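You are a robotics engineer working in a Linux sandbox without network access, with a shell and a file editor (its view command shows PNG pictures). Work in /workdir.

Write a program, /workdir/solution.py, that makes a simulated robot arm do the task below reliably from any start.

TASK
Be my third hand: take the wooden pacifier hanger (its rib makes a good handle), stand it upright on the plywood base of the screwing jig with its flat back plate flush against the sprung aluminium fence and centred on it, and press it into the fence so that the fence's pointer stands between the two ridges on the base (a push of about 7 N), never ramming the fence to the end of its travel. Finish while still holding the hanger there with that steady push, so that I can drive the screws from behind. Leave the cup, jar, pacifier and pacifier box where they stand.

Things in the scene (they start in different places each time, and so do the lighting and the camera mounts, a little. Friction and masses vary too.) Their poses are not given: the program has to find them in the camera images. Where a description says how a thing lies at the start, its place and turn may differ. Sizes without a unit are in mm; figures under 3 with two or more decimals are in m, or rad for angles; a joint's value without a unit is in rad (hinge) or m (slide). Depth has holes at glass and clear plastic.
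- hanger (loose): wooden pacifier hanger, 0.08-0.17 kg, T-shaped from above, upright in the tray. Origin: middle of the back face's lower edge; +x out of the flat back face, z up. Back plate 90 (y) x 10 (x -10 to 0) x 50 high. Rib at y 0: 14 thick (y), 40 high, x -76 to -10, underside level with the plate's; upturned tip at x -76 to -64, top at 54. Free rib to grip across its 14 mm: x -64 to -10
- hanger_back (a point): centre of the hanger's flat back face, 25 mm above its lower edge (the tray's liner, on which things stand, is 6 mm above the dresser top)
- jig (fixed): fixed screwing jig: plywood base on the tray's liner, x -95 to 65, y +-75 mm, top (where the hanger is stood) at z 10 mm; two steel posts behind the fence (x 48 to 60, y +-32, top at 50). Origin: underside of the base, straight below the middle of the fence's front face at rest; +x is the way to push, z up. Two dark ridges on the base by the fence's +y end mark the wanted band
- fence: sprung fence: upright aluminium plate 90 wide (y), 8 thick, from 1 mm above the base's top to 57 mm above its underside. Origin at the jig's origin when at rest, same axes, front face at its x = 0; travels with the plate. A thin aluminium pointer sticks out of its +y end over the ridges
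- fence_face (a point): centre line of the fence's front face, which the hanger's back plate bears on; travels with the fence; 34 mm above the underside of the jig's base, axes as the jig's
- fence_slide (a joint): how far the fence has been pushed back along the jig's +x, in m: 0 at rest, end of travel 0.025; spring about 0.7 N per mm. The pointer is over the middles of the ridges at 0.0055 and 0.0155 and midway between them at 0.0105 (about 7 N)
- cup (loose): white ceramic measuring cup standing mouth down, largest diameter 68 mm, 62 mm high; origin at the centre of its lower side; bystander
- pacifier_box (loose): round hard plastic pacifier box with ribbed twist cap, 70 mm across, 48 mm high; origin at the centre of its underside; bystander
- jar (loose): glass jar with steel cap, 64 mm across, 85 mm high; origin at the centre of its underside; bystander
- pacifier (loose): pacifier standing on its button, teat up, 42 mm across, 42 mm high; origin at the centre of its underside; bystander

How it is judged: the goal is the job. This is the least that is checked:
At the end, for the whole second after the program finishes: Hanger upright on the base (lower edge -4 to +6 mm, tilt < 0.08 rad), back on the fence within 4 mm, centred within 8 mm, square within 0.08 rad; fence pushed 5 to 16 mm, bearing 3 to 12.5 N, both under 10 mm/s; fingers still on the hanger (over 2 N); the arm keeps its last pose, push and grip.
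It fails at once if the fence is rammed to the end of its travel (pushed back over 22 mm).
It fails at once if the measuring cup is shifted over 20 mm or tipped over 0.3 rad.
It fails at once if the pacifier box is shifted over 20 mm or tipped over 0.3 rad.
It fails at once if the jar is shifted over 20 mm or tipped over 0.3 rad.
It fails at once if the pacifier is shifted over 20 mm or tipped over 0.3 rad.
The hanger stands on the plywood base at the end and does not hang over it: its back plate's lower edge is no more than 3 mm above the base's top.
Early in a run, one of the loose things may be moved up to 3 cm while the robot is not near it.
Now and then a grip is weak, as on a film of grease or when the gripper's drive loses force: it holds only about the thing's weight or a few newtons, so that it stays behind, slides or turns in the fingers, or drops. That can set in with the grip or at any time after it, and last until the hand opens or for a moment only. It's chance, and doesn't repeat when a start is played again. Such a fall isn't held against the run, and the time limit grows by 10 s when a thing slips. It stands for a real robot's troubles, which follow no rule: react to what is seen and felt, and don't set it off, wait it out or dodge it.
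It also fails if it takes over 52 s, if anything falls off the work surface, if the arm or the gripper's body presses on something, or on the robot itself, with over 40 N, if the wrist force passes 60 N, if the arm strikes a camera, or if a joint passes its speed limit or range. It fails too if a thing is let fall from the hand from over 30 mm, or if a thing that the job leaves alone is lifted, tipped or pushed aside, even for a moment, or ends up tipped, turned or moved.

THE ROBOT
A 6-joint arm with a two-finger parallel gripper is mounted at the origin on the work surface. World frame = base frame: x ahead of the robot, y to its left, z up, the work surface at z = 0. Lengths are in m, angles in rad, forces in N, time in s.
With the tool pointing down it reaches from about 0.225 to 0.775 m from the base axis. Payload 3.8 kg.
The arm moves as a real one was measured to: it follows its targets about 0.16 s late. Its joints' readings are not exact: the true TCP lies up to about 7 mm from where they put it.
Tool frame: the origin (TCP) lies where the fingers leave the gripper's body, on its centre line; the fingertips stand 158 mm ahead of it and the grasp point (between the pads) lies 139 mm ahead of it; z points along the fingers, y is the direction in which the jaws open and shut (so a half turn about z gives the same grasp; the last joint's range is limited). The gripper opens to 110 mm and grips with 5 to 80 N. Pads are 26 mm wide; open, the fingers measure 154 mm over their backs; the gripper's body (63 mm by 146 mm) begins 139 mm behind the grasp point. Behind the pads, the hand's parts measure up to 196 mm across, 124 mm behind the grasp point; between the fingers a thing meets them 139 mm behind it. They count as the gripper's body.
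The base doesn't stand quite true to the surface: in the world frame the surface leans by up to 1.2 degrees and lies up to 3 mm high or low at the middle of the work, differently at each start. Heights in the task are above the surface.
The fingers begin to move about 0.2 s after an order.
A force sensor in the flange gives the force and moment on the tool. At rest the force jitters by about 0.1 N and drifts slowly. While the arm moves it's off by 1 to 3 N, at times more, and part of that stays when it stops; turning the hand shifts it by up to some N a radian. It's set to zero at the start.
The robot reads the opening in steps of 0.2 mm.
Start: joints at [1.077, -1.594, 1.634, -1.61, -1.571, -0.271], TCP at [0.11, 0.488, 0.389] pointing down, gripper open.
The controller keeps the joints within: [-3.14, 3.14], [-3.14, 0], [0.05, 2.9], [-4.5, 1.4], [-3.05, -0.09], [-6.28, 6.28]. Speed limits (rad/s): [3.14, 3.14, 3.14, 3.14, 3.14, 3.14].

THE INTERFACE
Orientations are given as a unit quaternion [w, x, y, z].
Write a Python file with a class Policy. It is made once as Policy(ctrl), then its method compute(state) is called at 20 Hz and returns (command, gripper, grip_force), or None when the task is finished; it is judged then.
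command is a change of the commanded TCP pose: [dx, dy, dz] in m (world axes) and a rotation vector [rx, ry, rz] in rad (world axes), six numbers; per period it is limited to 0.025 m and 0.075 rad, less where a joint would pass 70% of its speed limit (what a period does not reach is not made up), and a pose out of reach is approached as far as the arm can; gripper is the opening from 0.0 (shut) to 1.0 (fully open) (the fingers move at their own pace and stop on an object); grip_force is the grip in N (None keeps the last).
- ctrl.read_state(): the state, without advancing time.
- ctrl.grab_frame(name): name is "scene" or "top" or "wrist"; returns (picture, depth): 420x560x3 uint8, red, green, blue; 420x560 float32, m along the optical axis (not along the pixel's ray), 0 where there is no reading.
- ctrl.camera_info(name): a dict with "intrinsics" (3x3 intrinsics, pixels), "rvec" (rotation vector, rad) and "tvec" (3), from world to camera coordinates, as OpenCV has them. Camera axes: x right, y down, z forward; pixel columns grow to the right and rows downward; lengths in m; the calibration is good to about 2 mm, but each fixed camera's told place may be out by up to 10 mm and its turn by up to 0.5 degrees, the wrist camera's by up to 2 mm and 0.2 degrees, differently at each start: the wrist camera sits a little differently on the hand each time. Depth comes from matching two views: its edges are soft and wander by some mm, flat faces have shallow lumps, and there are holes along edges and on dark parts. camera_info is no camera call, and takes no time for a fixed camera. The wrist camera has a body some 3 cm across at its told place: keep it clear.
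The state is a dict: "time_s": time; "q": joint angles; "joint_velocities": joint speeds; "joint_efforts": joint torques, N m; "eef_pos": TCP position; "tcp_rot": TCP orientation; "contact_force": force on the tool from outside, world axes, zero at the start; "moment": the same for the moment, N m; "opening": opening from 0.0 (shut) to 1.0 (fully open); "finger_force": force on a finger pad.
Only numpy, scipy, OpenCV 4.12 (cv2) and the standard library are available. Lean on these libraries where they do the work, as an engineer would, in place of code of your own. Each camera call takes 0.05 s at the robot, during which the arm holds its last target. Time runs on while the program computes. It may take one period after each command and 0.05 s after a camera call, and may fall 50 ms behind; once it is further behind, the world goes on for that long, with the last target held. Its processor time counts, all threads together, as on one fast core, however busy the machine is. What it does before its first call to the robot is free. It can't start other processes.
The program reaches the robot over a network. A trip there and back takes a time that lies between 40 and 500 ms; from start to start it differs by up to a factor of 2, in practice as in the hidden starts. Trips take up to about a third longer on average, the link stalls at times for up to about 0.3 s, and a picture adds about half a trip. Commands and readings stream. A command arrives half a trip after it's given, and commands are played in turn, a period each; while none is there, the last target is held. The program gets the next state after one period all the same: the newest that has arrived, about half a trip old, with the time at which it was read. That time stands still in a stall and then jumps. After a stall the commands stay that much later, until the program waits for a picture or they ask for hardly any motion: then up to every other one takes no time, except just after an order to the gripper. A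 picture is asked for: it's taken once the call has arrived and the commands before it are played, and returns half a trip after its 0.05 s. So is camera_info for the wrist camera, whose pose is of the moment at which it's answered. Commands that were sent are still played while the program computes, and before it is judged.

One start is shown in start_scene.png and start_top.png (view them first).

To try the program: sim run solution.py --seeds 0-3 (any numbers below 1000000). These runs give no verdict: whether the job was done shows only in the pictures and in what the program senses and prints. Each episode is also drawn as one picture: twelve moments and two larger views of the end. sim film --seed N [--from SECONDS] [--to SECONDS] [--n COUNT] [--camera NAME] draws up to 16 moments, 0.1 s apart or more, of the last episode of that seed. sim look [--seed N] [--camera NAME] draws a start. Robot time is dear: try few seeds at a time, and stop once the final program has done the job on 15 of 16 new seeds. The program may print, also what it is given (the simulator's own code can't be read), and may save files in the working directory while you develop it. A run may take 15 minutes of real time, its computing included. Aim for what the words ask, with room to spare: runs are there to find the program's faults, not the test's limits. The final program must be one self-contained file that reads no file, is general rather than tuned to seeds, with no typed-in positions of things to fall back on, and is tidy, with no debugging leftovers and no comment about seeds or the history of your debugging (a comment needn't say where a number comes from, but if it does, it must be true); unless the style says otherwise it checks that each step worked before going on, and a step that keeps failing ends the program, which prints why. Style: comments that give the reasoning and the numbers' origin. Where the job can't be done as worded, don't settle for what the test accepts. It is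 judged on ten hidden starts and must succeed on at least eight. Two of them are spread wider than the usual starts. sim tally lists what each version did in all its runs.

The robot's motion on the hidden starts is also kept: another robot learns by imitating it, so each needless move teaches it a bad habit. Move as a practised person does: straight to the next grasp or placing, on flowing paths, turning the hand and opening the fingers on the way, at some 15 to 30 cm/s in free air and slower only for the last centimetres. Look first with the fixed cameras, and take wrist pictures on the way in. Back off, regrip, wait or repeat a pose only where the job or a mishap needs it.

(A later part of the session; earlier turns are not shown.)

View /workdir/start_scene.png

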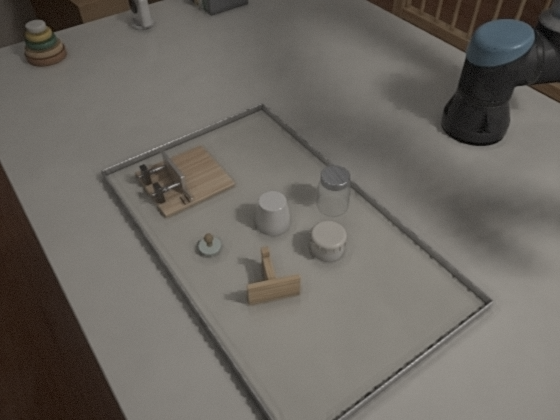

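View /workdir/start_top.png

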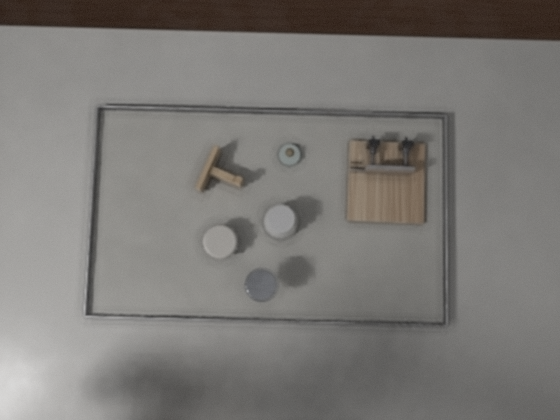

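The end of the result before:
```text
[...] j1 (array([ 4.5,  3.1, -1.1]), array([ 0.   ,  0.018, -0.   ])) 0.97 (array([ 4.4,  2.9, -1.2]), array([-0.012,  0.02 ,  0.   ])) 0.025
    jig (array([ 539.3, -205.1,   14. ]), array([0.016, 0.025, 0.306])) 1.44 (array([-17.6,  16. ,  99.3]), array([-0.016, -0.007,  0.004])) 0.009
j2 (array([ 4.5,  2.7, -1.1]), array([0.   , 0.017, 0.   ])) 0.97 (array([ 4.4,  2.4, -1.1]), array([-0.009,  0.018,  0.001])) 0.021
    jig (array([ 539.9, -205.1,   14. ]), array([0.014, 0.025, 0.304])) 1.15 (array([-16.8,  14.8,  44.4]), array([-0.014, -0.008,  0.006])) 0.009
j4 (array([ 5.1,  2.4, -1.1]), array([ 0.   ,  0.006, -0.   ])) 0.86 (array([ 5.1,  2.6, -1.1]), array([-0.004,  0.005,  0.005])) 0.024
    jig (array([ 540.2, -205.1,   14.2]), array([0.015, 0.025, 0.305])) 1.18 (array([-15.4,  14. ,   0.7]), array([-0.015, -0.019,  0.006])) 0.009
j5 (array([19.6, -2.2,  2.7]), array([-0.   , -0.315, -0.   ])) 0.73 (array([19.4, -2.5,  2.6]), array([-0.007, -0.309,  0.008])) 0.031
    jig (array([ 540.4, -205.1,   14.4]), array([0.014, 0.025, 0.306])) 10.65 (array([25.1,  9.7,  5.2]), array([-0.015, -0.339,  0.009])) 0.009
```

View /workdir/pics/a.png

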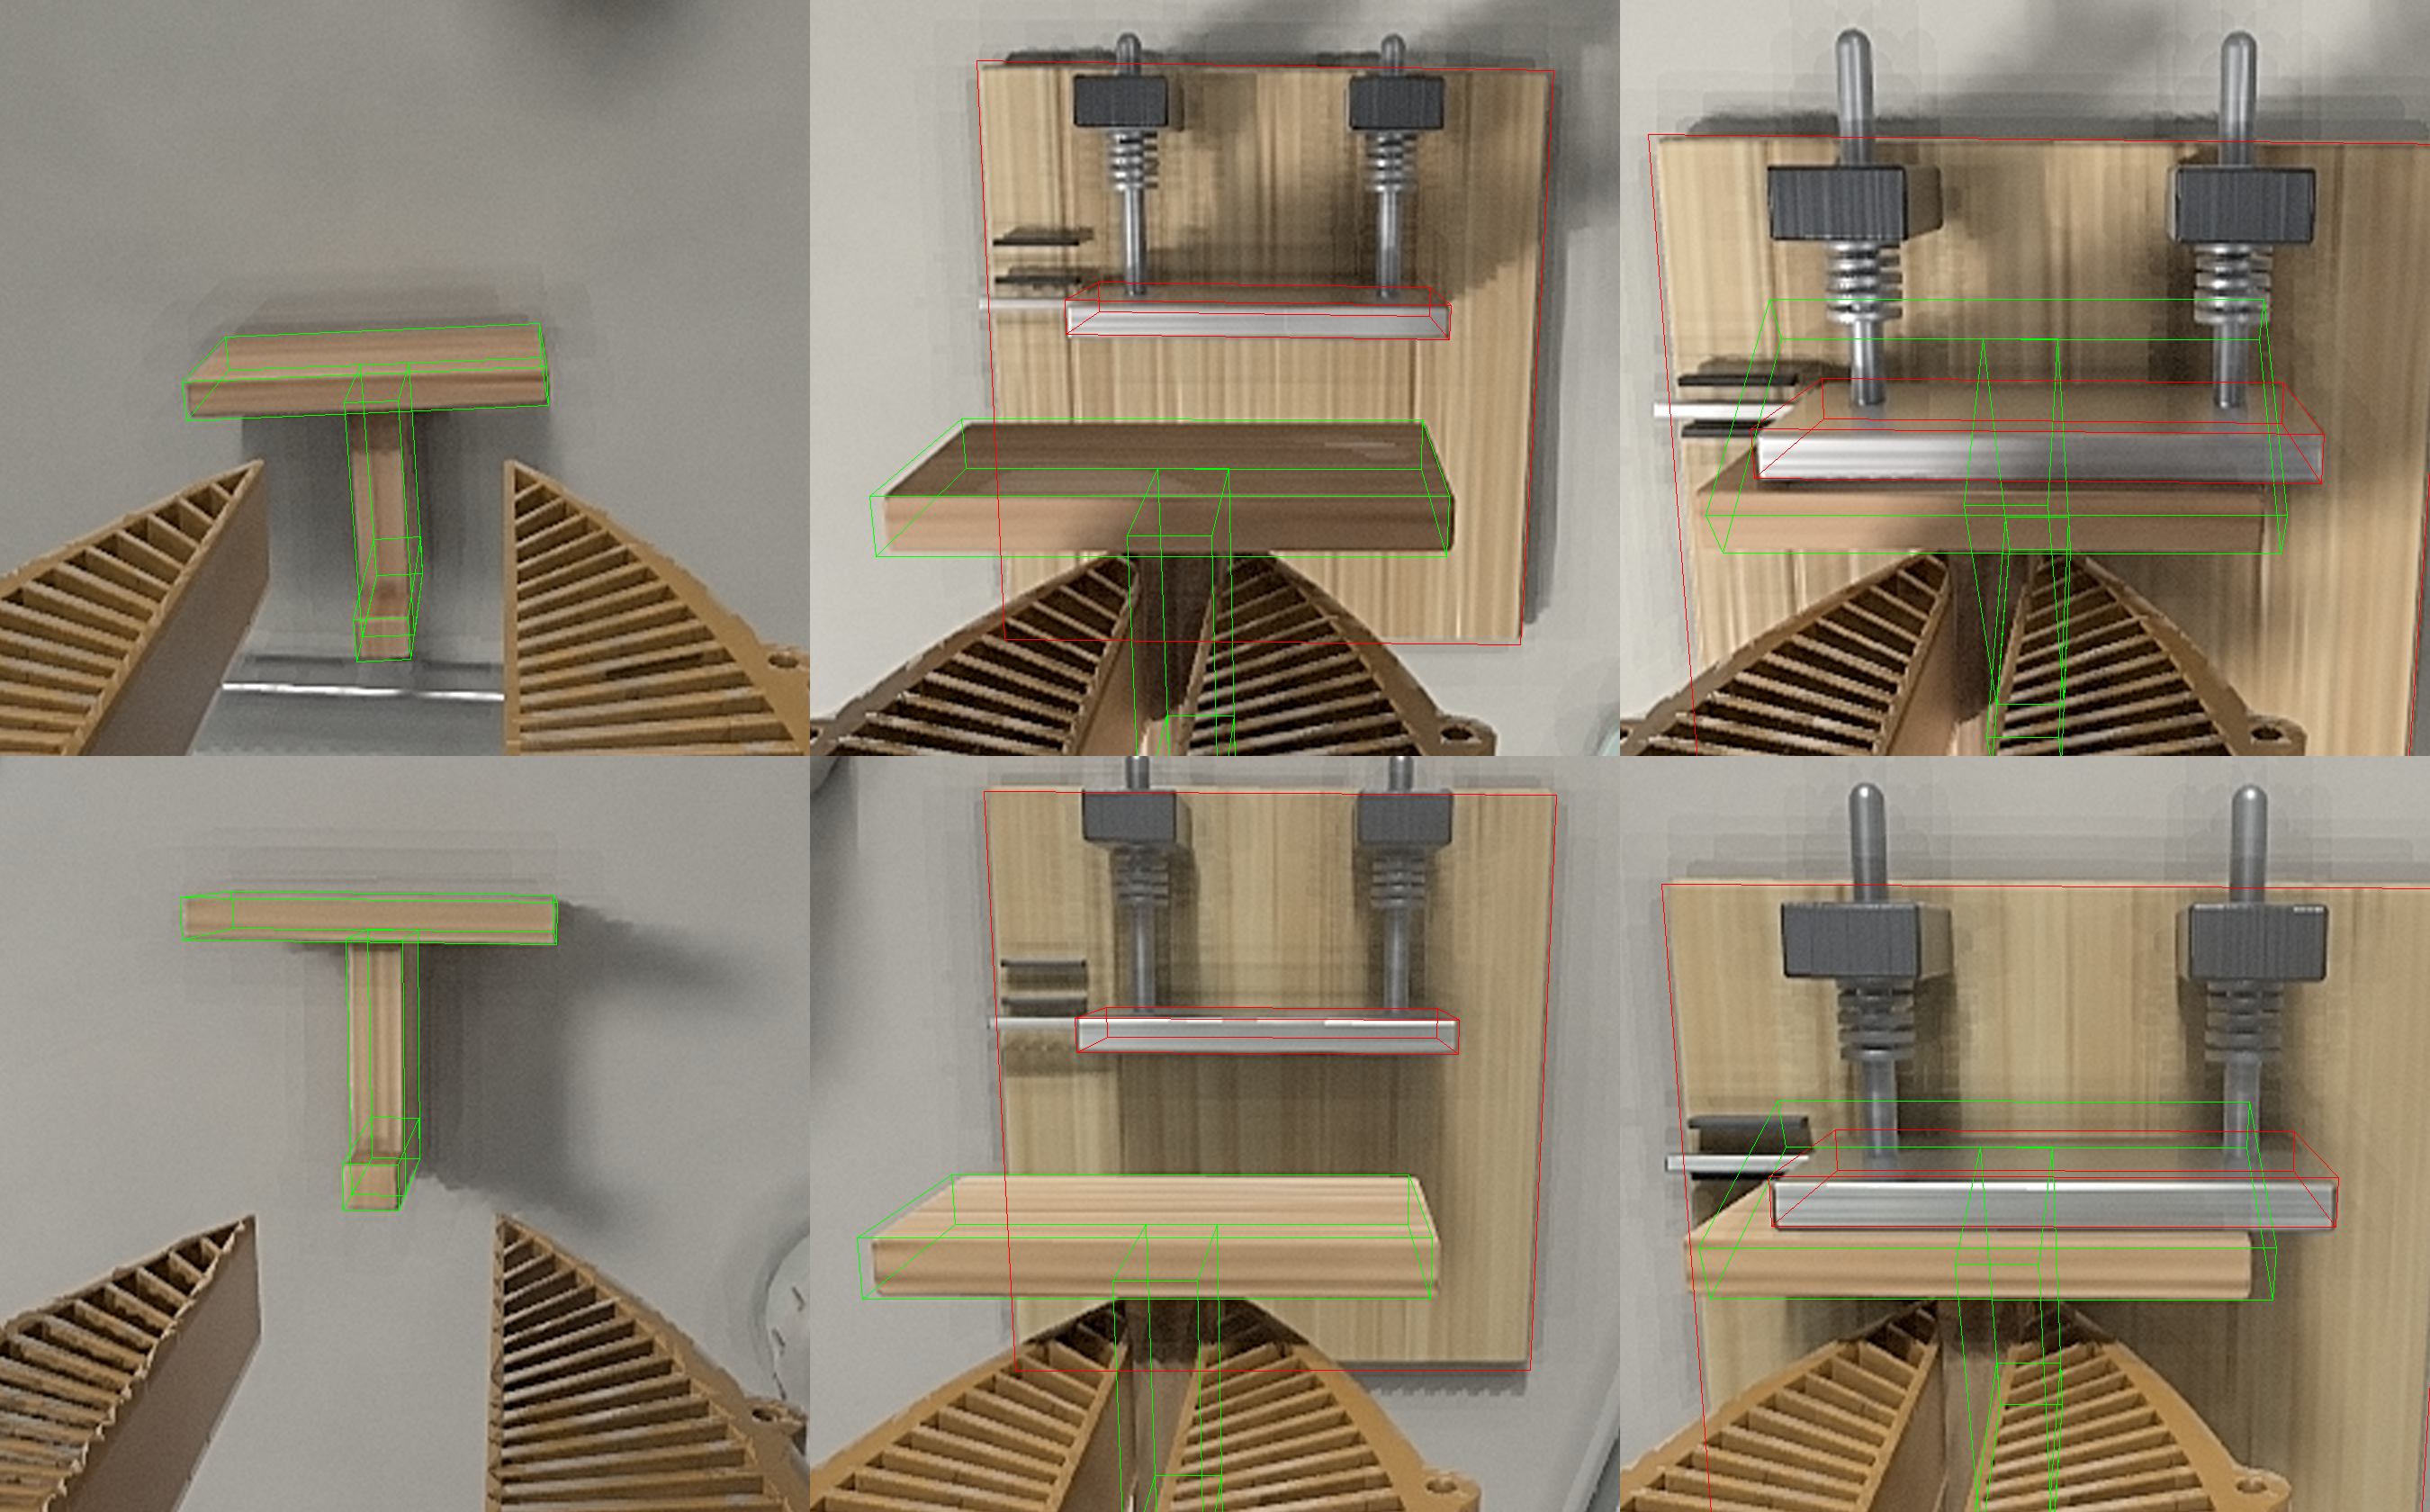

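```bash
cd /workdir; python3 - <<'E'
s=open('dev/part1.py').read()
def rep(a,b):
    global s
    assert s.count(a)==1,a
    s=s.replace(a,b)
rep("import cv2\n","import cv2\n")
rep("from scipy.spatial import cKDTree\n","from scipy.spatial import KDTree\n")
rep("APPROACH_OPENING = 0.044    # 15 mm beside the rib, yet the fingers stay within the plate's width","APPROACH_OPENING = 0.038    # 12 mm beside the rib, yet the fingers stay within the plate's width")
rep('''WOOD = 0.11                 # warmth (see View) measured about 0 on the liner, 0.2-0.35 on wood
''','''FENCE_GAP = 0.005           # the hanger lands this far before the fence; pictures are good to 2 mm
# Arm and fingers were measured to give about 4.5 N per mm on the base, so aiming 0.6 mm into it
# lets the base take the hanger's weight and little more.
STIFFNESS = 4500.0
PRELOAD = 0.0006
PUSH_YIELD = 0.0007         # how far the arm was measured to give way under the push
WOOD = 0.11                 # warmth (see View) measured about 0 on the liner, 0.2-0.35 on wood
WRIST_NOISE, FIXED_NOISE = 0.0012, 0.003    # roughness of the depth, near and far
TRIES = 5
''')
rep('''    """One camera frame: a world point and a 'warmth' (red over blue) for each pixel."""''','''    """One camera frame: for each pixel a world point, and how much redder than blue it is."""''')
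rep('''        # The floor and whatever stands above the jar (the arm, mostly) are of no interest.
        self.valid = depth > 0
''','''        self.valid = depth > 0
        # `low` leaves out the room's floor and whatever is well above the jar (the arm, mostly).
''')
rep('''        # out the lamp's colour, and dividing by brightness takes out the shadows.''','''        # out the lamp's colour, and dividing by brightness ("warmth") takes out the shadows.''')
rep('''        self.warmth = (red - blue) / ((red + green + blue) / 3 + 0.05)
        self.wood = self.warmth > WOOD
''','''        self.redness = red - blue
        self.wood = self.redness / ((red + green + blue) / 3 + 0.05) > WOOD
''')
rep('''        redness = (sample[:, 0] - sample[:, 2]) / (sample.sum(axis=1) + 1.0)
        red, green, blue = cv2.split(colour / np.median(sample[redness <= np.median(redness)], 0))
''','''        tint = (sample[:, 0] - sample[:, 2]) / (sample.sum(axis=1) + 1.0)
        red, green, blue = cv2.split(colour / np.median(sample[tint <= np.median(tint)], axis=0))
''')
rep("view.sample(view.warmth,","view.sample(view.redness,")
rep("[fall.max(axis=1) > WOOD / 2]","[fall.max(axis=1) > 0.03]")
rep("fit_plane(view.points[view.low & view.wood & on_base], 0.0012)","fit_plane(view.points[view.low & view.wood & on_base], WRIST_NOISE)")
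rep('''        if not (0.06 < length < 0.13 and width > 0.035):    # the T measures 90 by 76 mm
            continue
''','''        # The T measures 90 by 76 mm; wooden things beyond the arm's reach are not the hanger.
        if not (0.06 < length < 0.13 and width > 0.03 and np.hypot(*points[0, :2]) < 0.85):
            continue
''')
a=s.index('def held_hanger');b=s.index('def find_jig')
s=s[:a]+'''def held_hanger(view, tool, expected, jig, slide, free):
    """Pose of the hanger between the fingers, above or on the jig; `free` as in fit_hanger."""
    # The fingers are coloured like wood, so only what sticks out before or beyond them counts.
    x, y, z = cv2.split(view.points_in(tool))
    clear = ((abs(x) > PAD_HALF_WIDTH + 0.001) | (z > TIP_DEPTH + 0.004)) & (abs(y) < 0.05)
    near = np.hypot(x, z - GRASP_DEPTH) < 0.07
    # Nor do the plywood and its mirror image in the fence.
    x, _, z = cv2.split(view.points_in(jig))
    off_jig = (z > 0.012) & ((x < slide) | (z > FENCE_TOP + 0.002))
    points = view.points[view.valid & view.wood & clear & near & off_jig].astype(float)
    if len(points) > 500:
        found, share = fit_hanger(points, expected, free, WRIST_NOISE)
        if share > 0.7:
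            return found
    raise Mishap("the hanger does not show between the fingers")


'''+s[b:]
open('dev/part1.py','w').write(s)
E
cat > dev/part2.py <<'E'


class Skyline:
    """How high things stand above the liner, from an overhead picture."""

    def __init__(self, view, liner):
        height = cv2.medianBlur(np.where(view.low, view.points_in(liner)[..., 2], 0), 5)
        tall = view.low & (height > PLATE_HEIGHT)
        self.heights = np.minimum(height[tall][::3], TALLEST)
        self.tree = KDTree(view.points[tall][::3, :2])

    def along(self, path):
        """For each point of a path, the highest thing that a hanger carried there could meet.
        It is never less than 50 mm: the pacifier's clear teat does not show in depth."""
        return np.array([self.heights[near].max(initial=0.050)
                         for near in self.tree.query_ball_point(path[:, :2], SWEEP_RADIUS)])


# ---- Paths -------------------------------------------------------------------------------------
# Paths are made of "places" of the hand: the grasp point's x, y, z, the hand's lean about x and y,
# and its yaw, counted on through whole turns. Moves in these simply add up, so strokes that
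# overlap in time give one flowing path with rounded corners.
def tool_at(place):
    rotation = turn([place[3], place[4], 0.0]) @ turn([0.0, 0.0, place[5]]) @ POINT_DOWN
    return pose(rotation, place[:3] - GRASP_DEPTH * rotation[:, 2])


def place_of(tool, near_yaw):
    tilt = lean(-tool[:3, 2])
    yaw = yaw_of(turn(-tilt) @ tool[:3, :3] @ POINT_DOWN)
    return np.r_[tool[:3, 3] + GRASP_DEPTH * tool[:3, 2], tilt[:2], near_yaw + wrap(yaw - near_yaw)]


def stroke(move, speed=SPEED, turn_rate=TURN_RATE, ramp=RAMP):
    """One row per period: the steps of a straight move that starts and ends softly."""
    cruise = max(np.linalg.norm(move[:3]) / speed, np.linalg.norm(move[3:]) / turn_rate, 0.02)
    ramp = min(ramp, np.sqrt(cruise * ramp))    # a short move does not get up to speed
    count = int(np.ceil((max(cruise, ramp) + ramp) / PERIOD))
    times = (np.arange(count) + 0.5) * PERIOD
    weights = np.sin(np.pi / 2 * np.minimum(np.minimum(times, times[::-1]) / ramp, 1.0)) ** 2
    return np.outer(weights / weights.sum(), move)


def blend(first, second, overlap):
    """Join two lists of steps so that the second starts `overlap` periods before the first ends."""
    start = max(0, len(first) - overlap)
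    steps = np.zeros((max(len(first), start + len(second)), 6))
    steps[:len(first)] += first
    steps[start:start + len(second)] += second
    return steps


def upward(distance):
    return np.array([0.0, 0.0, distance, 0.0, 0.0, 0.0])


def bearing(point):
    return np.arctan2(point[1], point[0])


# ---- The job -----------------------------------------------------------------------------------
class Policy:
    """Each step of the job is a generator that yields one pose change per period."""

    def __init__(self, ctrl):
        self.ctrl = ctrl
        self.state = ctrl.read_state()
        # The arm is at rest now. Knowing the mount saves a network trip with each wrist picture.
        info = ctrl.camera_info("wrist")
        self.wrist_intrinsics = info["intrinsics"]
        self.mount = relative(self.tool(), self.camera_pose(info))
        self.place = place_of(self.tool(), 0.0)     # where the hand is commanded to be
        self.home = self.place.copy()
        self.opening = APPROACH_OPENING
        self.hold = GRASP           # the tool in the hanger's frame, as last known
        self.weak = False           # whether the present grip has been found wanting
        self.hanger = self.jig = self.liner = self.skyline = None
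        self.steps = self.job()

    def compute(self, state):
        self.state = state
        command = next(self.steps, None)
        return None if command is None else (command, self.opening / FULL_OPENING, GRIP_FORCE)

    def say(self, text):
        print(f"{self.state['time_s']:5.1f} s: {text}")

    def job(self):
        for attempt in range(TRIES):
            try:
                if not self.holding():
                    yield from self.survey() if self.skyline is None else self.search()
                    yield from self.pick()
                    yield from self.carry()
                yield from self.seat()
                return
            except Mishap as mishap:
                self.say(mishap)
        self.say(f"giving up: the job has gone wrong {TRIES} times")

    # -- Senses --
    @staticmethod
    def camera_pose(info):
        return np.linalg.inv(pose(turn(np.ravel(info["rvec"])), np.ravel(info["tvec"])))

    def tool(self):
        rotation = Rotation.from_quat(self.state["tcp_rot"], scalar_first=True)
        return pose(rotation.as_matrix(), self.state["eef_pos"])

    def force(self):
        return np.array(self.state["contact_force"])

    def gap(self):
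        return self.state["opening"] * FULL_OPENING

    def holding(self):
        """The soft pads read 12 mm on the 14 mm rib."""
        return self.opening == 0.0 and abs(self.gap() - RIB_WIDTH) < 0.006

    def feel_grip(self):
        if not self.holding():
            raise Mishap("the hanger has left the fingers")
        if self.state["finger_force"] < GRIP_FORCE / 2 and not self.weak:
            self.weak = True
            self.say("the grip has lost force")

    def look(self, name):
        frame = self.ctrl.grab_frame(name)
        self.state = self.ctrl.read_state()
        if name == "wrist":
            return View(frame, self.wrist_intrinsics, self.tool() @ self.mount)
        info = self.ctrl.camera_info(name)
        return View(frame, info["intrinsics"], self.camera_pose(info))

    # -- Motion --
    def step(self, move):
        before = tool_at(self.place)
        self.place = self.place + move
        after = tool_at(self.place)
        return np.r_[after[:3, 3] - before[:3, 3],
                     Rotation.from_matrix(after[:3, :3] @ before[:3, :3].T).as_rotvec()]

    def follow(self, steps, stop=lambda: False):
        """Play a list of steps, until `stop()`. If the hanger is lost, brake softly."""
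        for move in steps:
            if self.opening == 0.0:
                try:
                    self.feel_grip()
                except Mishap:
                    for share in (0.8, 0.55, 0.3, 0.1):
                        yield self.step(share * move)
                    raise
            if stop():
                return
            yield self.step(move)

    def wait(self, done, longest):
        for _ in range(round(longest / PERIOD)):
            if done():
                return True
            yield np.zeros(6)
        return done()

    def settle(self, joint_speed=0.06):
        """Let the lagging arm catch up, so that a picture or a force belongs to a known pose."""
        def arrived():
            return (np.linalg.norm(self.tool()[:3, 3] - tool_at(self.place)[:3, 3]) < 0.003
                    and np.abs(self.state["joint_velocities"]).max() < joint_speed)

        if not (yield from self.wait(arrived, 1.2)):
            # The controller has clipped a command, and does not make that up.
            self.place = place_of(self.tool(), self.place[5])

    def last_joint_allows(self, place):
        """With the hand pointing down, the last joint turns with the bearing and against the yaw.
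        Half a radian is kept in hand, since that rule leaves out the wrist's sideways offset."""
        now = place_of(self.tool(), self.place[5])
        angle = self.state["q"][5] + bearing(place) - bearing(now) - (place[5] - now[5])
        return abs(angle) < 2 * np.pi - 0.5

    def turns_to(self, place):
        """The same place with every yaw, a whole turn apart, that the last joint can reach."""
        options = [place + np.r_[np.zeros(5), 2 * np.pi * k] for k in range(-2, 3)]
        return [option for option in options if self.last_joint_allows(option)]

    def traverse(self, move):
        """A long stroke from here, slowed if the last joint would come near its speed limit."""
        steps = stroke(move)
        path = self.place + np.cumsum(steps, axis=0)
        rate = np.abs(np.diff(bearing(path.T) - path[:, 5])).max(initial=0.0) / PERIOD
        slowing = max(1.0, rate / 1.8)              # the controller clips at 2.2 rad/s
        return stroke(move, SPEED / slowing, TURN_RATE / slowing)

    # -- Steps --
    def survey(self):
        view = self.look("top")
        self.jig = find_jig(view)
        if self.jig is None:
            raise Mishap("the overhead camera does not show the jig")
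        self.liner = liner_plane(view, self.jig[:2, 3], FIXED_NOISE)
        self.hanger = find_hanger(view, self.liner, FIXED_NOISE, self.jig)
        if self.hanger is None:
            raise Mishap("the overhead camera does not show the hanger")
        self.skyline = Skyline(view, self.liner)
        yield from ()

    def search(self):
        """Find the hanger again after a mishap, stepping out of the picture only if need be."""
        self.opening = APPROACH_OPENING
        yield from self.follow(stroke(upward(max(0.0, LOOK_HEIGHT - self.place[2]))))
        yield from self.settle()
        for name in ("wrist", "scene", "top", "top from aside"):
            if name == "top from aside":
                yield from self.follow(self.traverse(np.r_[self.home[:5] - self.place[:5], 0.0] * 0.7))
                yield from self.settle()
            view = self.look(name.split()[0])
            noise = WRIST_NOISE if name == "wrist" else FIXED_NOISE
            liner = self.liner if name == "wrist" else liner_plane(view, self.jig[:2, 3], noise)
            found = find_hanger(view, liner, noise, self.jig)
            if found is not None:
                self.hanger = found
                return
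        raise Mishap("no camera shows the hanger standing")

    def pick(self):
        # Look from 3 cm behind the grip, where the fingers do not hide the rib. Of the ways to turn
        # the hand, take the one that is shortest together with the later turn to the jig.
        spot = apply(self.hanger, GRIP_POINT - [0.03, 0.0, 0.0])
        ends = self.turns_to(place_of(self.jig @ GRASP, 0.0))
        over = min(self.turns_to(np.r_[spot[:2], LOOK_HEIGHT, 0.0, 0.0, yaw_of(self.hanger)]),
                   key=lambda p: abs(p[5] - self.place[5]) + min(abs(e[5] - p[5]) for e in ends))
        yield from self.follow(self.traverse(over - self.place))
        yield from self.settle()

        view = self.look("wrist")
        self.liner = liner_plane(view, spot, WRIST_NOISE)
        found = find_hanger(view, self.liner, WRIST_NOISE, self.jig)
        if found is None:
            raise Mishap("the wrist camera does not show the hanger standing")
        self.hanger = found

        # Line up while still high. The descent slants 12 mm towards the plate, so the fingers
        # pass its top edge with room to spare.
        goal = place_of(self.hanger @ GRASP, self.place[5])
        descent = np.r_[self.hanger[:3, :3] @ [0.012, 0.0, goal[2] - self.place[2]], np.zeros(3)]
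        yield from self.follow(blend(stroke(goal - descent - self.place), stroke(descent), 8))
        yield from self.grip()

    def grip(self):
        """Shut the fingers. They start 0.2 s after the order, by when the arm has caught up."""
        for _ in range(3):
            self.opening = 0.0
            yield from self.wait(lambda: self.gap() < RIB_WIDTH and self.state["finger_force"] > GRIP_FORCE / 2, 1.2)
            if not self.holding():
                raise Mishap(f"the fingers shut to {self.gap() * 1000:.0f} mm, so not on the rib")
            if self.state["finger_force"] > GRIP_FORCE / 2:
                self.hold, self.weak = GRASP, False
                return
            self.say("the grip is feeble: gripping again")
            yield from self.release()
        raise Mishap("the fingers do not grip firmly")

    def release(self):
        self.opening = APPROACH_OPENING
        if not (yield from self.wait(lambda: self.gap() > APPROACH_OPENING - 0.005, 1.5)):
            raise Mishap("the fingers do not open")

    def carry(self):
        """One arc to 3 cm before the fence, no higher than the things on the way call for."""
        def height(path):   # of the hanger's underside above the liner
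            return local(self.liner, path[..., :3])[..., 2] - GRIP_POINT[2]

        x, y, _ = local(self.liner, self.jig[:3, 3])
        over = self.liner @ planar(x, y, yaw_of(self.jig)) @ shift(-0.03) @ GRASP
        goal = min(self.turns_to(place_of(over, 0.0)), key=lambda p: abs(p[5] - self.place[5]))
        tops = self.skyline.along(np.linspace(self.place, goal, 30))
        end_level = max(tops[-1], BASE_THICKNESS + FENCE_TOP) + HEADROOM
        level = max(tops.max() + HEADROOM, end_level)
        rise = stroke(upward(level - height(self.place)))
        across = self.traverse(goal - self.place + upward(height(self.place)))
        sink = stroke(upward(end_level - level))

        def clear(steps):
            path = self.place + np.cumsum(steps, axis=0)
            # A turn swings the hanger's corners, 52 mm out, just as a shift moves them.
            swept = (np.linalg.norm(path[:, :2] - self.place[:2], axis=1)
                     + 0.052 * abs(path[:, 5] - self.place[5]))
            path = path[swept > 0.006]
            return np.all(height(path) > self.skyline.along(path) + 0.008)

        # Round both corners as generously as the things nearby allow.
        steps = rise
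        for part in (across, sink):
            options = [blend(steps, part, overlap) for overlap in range(14, -1, -2)]
            steps = next(filter(clear, options), options[-1])
        yield from self.follow(steps)

    def inspect(self, free):
        """Measure the jig and the hanger's seat in the fingers; returns the fence's travel."""
        view = self.look("wrist")
        self.jig, slide = measure_jig(view, self.jig)
        expected = self.tool() @ np.linalg.inv(self.hold)
        self.hanger = held_hanger(view, self.tool(), expected, self.jig, slide, free)
        moved = np.linalg.norm(apply(self.hanger, GRIP_POINT) - apply(expected, GRIP_POINT))
        turned = tilt_of(relative(expected, self.hanger))
        # In a sound grip the fit repeats to about 1 mm and 0.01 rad.
        if moved > 0.0025 or turned > 0.035:
            self.weak = True
            self.say(f"the hanger has slipped by {moved * 1000:.1f} mm and {turned:.2f} rad")
        elif 4 in free:     # the hand was lined up with the liner, which beats the fitted pitch
            self.hanger = pose(expected[:3, :3], apply(self.hanger, GRIP_POINT)
                               - expected[:3, :3] @ GRIP_POINT)
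        self.hold = relative(self.hanger, self.tool())
        return slide

    def seat(self):
        """Set the hanger down and press it home; after a slip, grip it anew on the base first."""
        for _ in range(3):
            yield from self.settle()
            self.feel_grip()
            self.inspect(free=[0, 2, 4])
            yield from self.set_down()
            if not self.weak and (yield from self.press()):
                return
            yield from self.regrip()
        raise Mishap("the hanger keeps slipping")

    def set_down(self):
        gap = 2 * FENCE_GAP if self.weak else FENCE_GAP
        goal = place_of(self.jig @ shift(-gap, 0.0, -PRELOAD) @ self.hold, self.place[5])
        descent = upward(goal[2] - self.place[2])
        free = self.force()[2]

        def load():
            return self.force()[2] - free

        # Line up during the first third of the way down, before the fence's top is passed. The
        # sensor is up to 3 N out on the move, so only a clearly greater force stops the descent.
        yield from self.follow(blend(stroke(goal - descent - self.place), stroke(descent, 0.15), 7),
                               stop=lambda: load() > 8.0)
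        yield from self.settle(0.01)
        if load() < 1.2:    # creep on at 4 mm/s, for half of the room under the fingertips
            yield from self.follow([upward(-0.004 * PERIOD)] * 20, stop=lambda: load() > 1.2)
            yield from self.settle(0.01)
        if load() > 5.0:
            yield from self.follow(stroke(upward((load() - 3.0) / STIFFNESS)))
        elif load() < 0.8:  # the hanger gives way in the fingers instead of pushing back
            self.weak = True
            self.say("the base is not felt")
        self.dbg = load()

    def slide_to(self, wanted):
        """Slide the hanger along the base until its back is `wanted` beyond the fence's rest."""
        forward = self.jig[:3, 0]
        back = relative(self.jig, tool_at(self.place) @ np.linalg.inv(self.hold))[0, 3]
        before = self.force() @ forward
        # The spring gives 15 N at 22 mm; stopping at 11 N allows for the lag at this speed.
        yield from self.follow(stroke(np.r_[forward * (wanted - back), np.zeros(3)], 0.025, ramp=0.3),
                               stop=lambda: before - self.force() @ forward > 11.0)
        yield from self.settle(0.01)

    def press(self):
        """Push the fence to the middle of its band; False if the hanger slips on the way."""
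        free = self.force()
        wanted = WANTED_SLIDE + PUSH_YIELD
        for _ in range(3):
            yield from self.slide_to(wanted)
            slide = self.inspect(free=[0, 2])   # the fence hides the back, which shows the pitch
            self.feel_grip()
            if self.weak:
                return False
            seated = relative(self.jig, self.hanger)
            x, y, z = seated[:3, 3]
            push = (free - self.force()) @ self.jig[:3, 0]
            report = (f"fence at {slide * 1000:.1f} mm, push {push:.1f} N, hanger {(slide - x) * 1000:.1f} mm"
                      f" off the fence, {y * 1000:.1f} mm off centre, {z * 1000:.1f} mm above the base,"
                      f" turned {yaw_of(seated):.3f} and tilted {tilt_of(seated):.3f} rad")
            # About half of the task's limits. The push includes the friction on the base.
            if not (abs(slide - x) < 0.0025 and abs(y) < 0.004 and abs(z) < 0.002 and 2.0 < push < 14.0
                    and abs(yaw_of(seated)) < 0.04 and tilt_of(seated) < 0.04):
                self.say(f"badly seated: {report}")
                return False
            if abs(slide - WANTED_SLIDE) < 0.002:
                self.say(f"holding: {report}")
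                return True
            wanted = x + PUSH_YIELD + WANTED_SLIDE - slide
        raise Mishap("the fence does not come to its band")

    def regrip(self):
        """A weak grip can last until the hand opens: unload the fence, let go, and grip afresh."""
        self.say("gripping anew on the base")
        if relative(self.jig, self.tool() @ np.linalg.inv(self.hold))[0, 3] > -FENCE_GAP / 2:
            yield from self.slide_to(-FENCE_GAP)
        yield from self.release()
        view = self.look("wrist")
        expected = self.tool() @ np.linalg.inv(self.hold)
        seen = relative(self.jig, held_hanger(view, self.tool(), expected, self.jig, 0.0, [0, 2, 4]))
        self.hanger = self.jig @ planar(seen[0, 3], seen[1, 3], yaw_of(seen))
        yield from self.follow(stroke(place_of(self.hanger @ GRASP, self.place[5]) - self.place, 0.1))
        yield from self.grip()
E
cat > dev/rec.py <<'E'


import pickle, os
_P = Policy
class Policy(_P):
    def __init__(s, ctrl):
        s.log=[]; s.pics=[]
        class C:
            def __getattr__(c,n): return getattr(ctrl,n)
            def grab_frame(c,n):
                s.last=ctrl.grab_frame(n); return s.last
        super().__init__(C())
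    def look(s,n):
        v=super().look(n)
        s.pics.append(dict(name=n,frame=s.last,K=v.intrinsics,camera=v.camera,state=s.state,tool=s.tool(),jig=s.jig,hold=s.hold,liner=s.liner,hanger=s.hanger)); return v
    def where(s):
        g=s.steps;n=[]
        while g is not None and hasattr(g,'gi_code'): n.append(g.gi_code.co_name); g=g.gi_yieldfrom
        return '/'.join(n[1:])
    def compute(s,st):
        s.hook()
        r=super().compute(st)
        s.log.append((s.where(),s.place.copy(),st,s.opening))
        if r is None:
            j=s.pics[1]['jig'] if len(s.pics)>1 else np.eye(4)
            name='r_%d_%d'%(j[0,3]*1000,j[1,3]*1000)
            print(name,'load',getattr(s,'dbg',None))
            pickle.dump(dict(log=s.log,pics=s.pics),open('/workdir/data/%s.pkl'%name,'wb'))
        return r
    def hook(s): pass
E
cat dev/part1.py dev/part2.py > solution.py; cat solution.py dev/rec.py > dev/run.py
python3 - <<'E'
s=open('dev/t1.py').read()
a=s.index("            m=held_hanger");b=s.index("        wire(im,v,H,HANGER")
s=s[:a]+"""            if n[0]=='j':
                J,sl=measure_jig(v,J0);H=held_hanger(v,tool,e,J,sl,[0,2] if n=='j5' else [0,2,4]);print(n,show(relative(tool@np.linalg.inv(GRASP),H)))
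"""+s[b:]
open('dev/t1.py','w').write(s)
E
python3 dev/t1.py | tail -26
```

```text
top (array([ 521.9, -222.2,   -1.6]), array([ 0.   ,  0.   , -0.158])) (array([569.9, 206.2, -10. ]), array([-0.013, -0.01 ,  2.519])) 0.005 0.026
scene (array([ 526.9, -221.7,   15. ]), array([ 0.   ,  0.   , -0.141])) (array([568.4, 199.4,   7.8]), array([ 0.005, -0.006,  2.474])) 0.005 0.04
top (array([585.7, 199.1,  11.1]), array([ 0.   ,  0.   , -0.302])) (array([ 643.1, -177.8,   -4.4]), array([ 0.017, -0.002,  2.162])) 0.007 0.028
scene (array([583.1, 196.9,  23.1]), array([ 0.   ,  0.   , -0.293])) (array([ 643.7, -183.9,   10.8]), array([ 0.013, -0.011,  2.275])) 0.006 0.036
h1 (array([ 563.8, -240. ,    5.1]), array([ 0.011, -0.017,  1.65 ])) 0.029116153717041016
h2 (array([ 563.8, -240. ,    5. ]), array([ 0.01 , -0.017,  1.653])) 0.029793977737426758
expected (array([4.6, 1.4, 0.7]), array([ 0.01 , -0.017,  0.   ]))
j1 (array([ 4.2, -0. ,  0.7]), array([ 0.   , -0.007,  0.   ]))
    jig (array([607.3, 123.4,  18.6]), array([ 0.01 ,  0.016, -0.352])) 0.66 (array([-9.1, 10. , 97.9]), array([-0.011, -0.023,  0.01 ])) 0.008
j2 (array([ 4.3, -0. ,  0.6]), array([-0.   , -0.009, -0.   ]))
    jig (array([607.3, 122.4,  18.5]), array([ 0.011,  0.018, -0.351])) 0.76 (array([-8.5, 10.5, 42.9]), array([-0.011, -0.027,  0.009])) 0.008
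j4 (array([4.4, 0. , 0.7]), array([ 0.   , -0.011, -0.   ]))
    jig (array([607.2, 122. ,  18.6]), array([ 0.01 ,  0.018, -0.349])) 0.68 (array([-7.7, 10.4,  1.9]), array([-0.01 , -0.029,  0.008])) 0.008
j5 (array([3.7, 0. , 0.4]), array([-0.,  0., -0.]))
    jig (array([608.1, 123.2,  18.9]), array([ 0.01 ,  0.016, -0.348])) 11.37 (array([11.1,  9.2,  1.1]), array([-0.011, -0.013,  0.007])) 0.007
h1 (array([647.3, 106.1,   1.5]), array([-0.023,  0.014, -1.038])) 0.020806312561035156
h2 (array([647.8, 106.3,   1.9]), array([-0.023,  0.015, -1.036])) 0.02075982093811035
expected (array([ 4.4,  0.3, -1.4]), array([-0.023,  0.015, -0.002]))
j1 (array([ 3.9,  0. , -1.2]), array([-0.   ,  0.036, -0.   ]))
    jig (array([ 540.4, -204.5,   14. ]), array([0.016, 0.025, 0.307])) 0.47 (array([-19.4,  12.7,  99.3]), array([-0.016,  0.012,  0.003])) 0.008
j2 (array([ 4.3,  0. , -1.3]), array([-0.   ,  0.024,  0.   ]))
    jig (array([ 540.7, -204.7,   14. ]), array([0.015, 0.025, 0.307])) 0.76 (array([-17.9,  12. ,  44.2]), array([-0.014, -0.001,  0.003])) 0.01
j4 (array([ 3.9,  0. , -1.1]), array([-0.   ,  0.035, -0.   ]))
    jig (array([ 541. , -205.6,   14.2]), array([0.015, 0.025, 0.305])) 0.91 (array([-17.3,  12.3,   0.7]), array([-0.015,  0.011,  0.005])) 0.01
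j5 (array([ 4.8,  0. , -1.1]), array([ 0.,  0., -0.]))
    jig (array([ 541. , -204.5,   14.4]), array([0.014, 0.025, 0.306])) 9.12 (array([ 9.6, 11.4,  0.9]), array([-0.014, -0.023,  0.005])) 0.01
```

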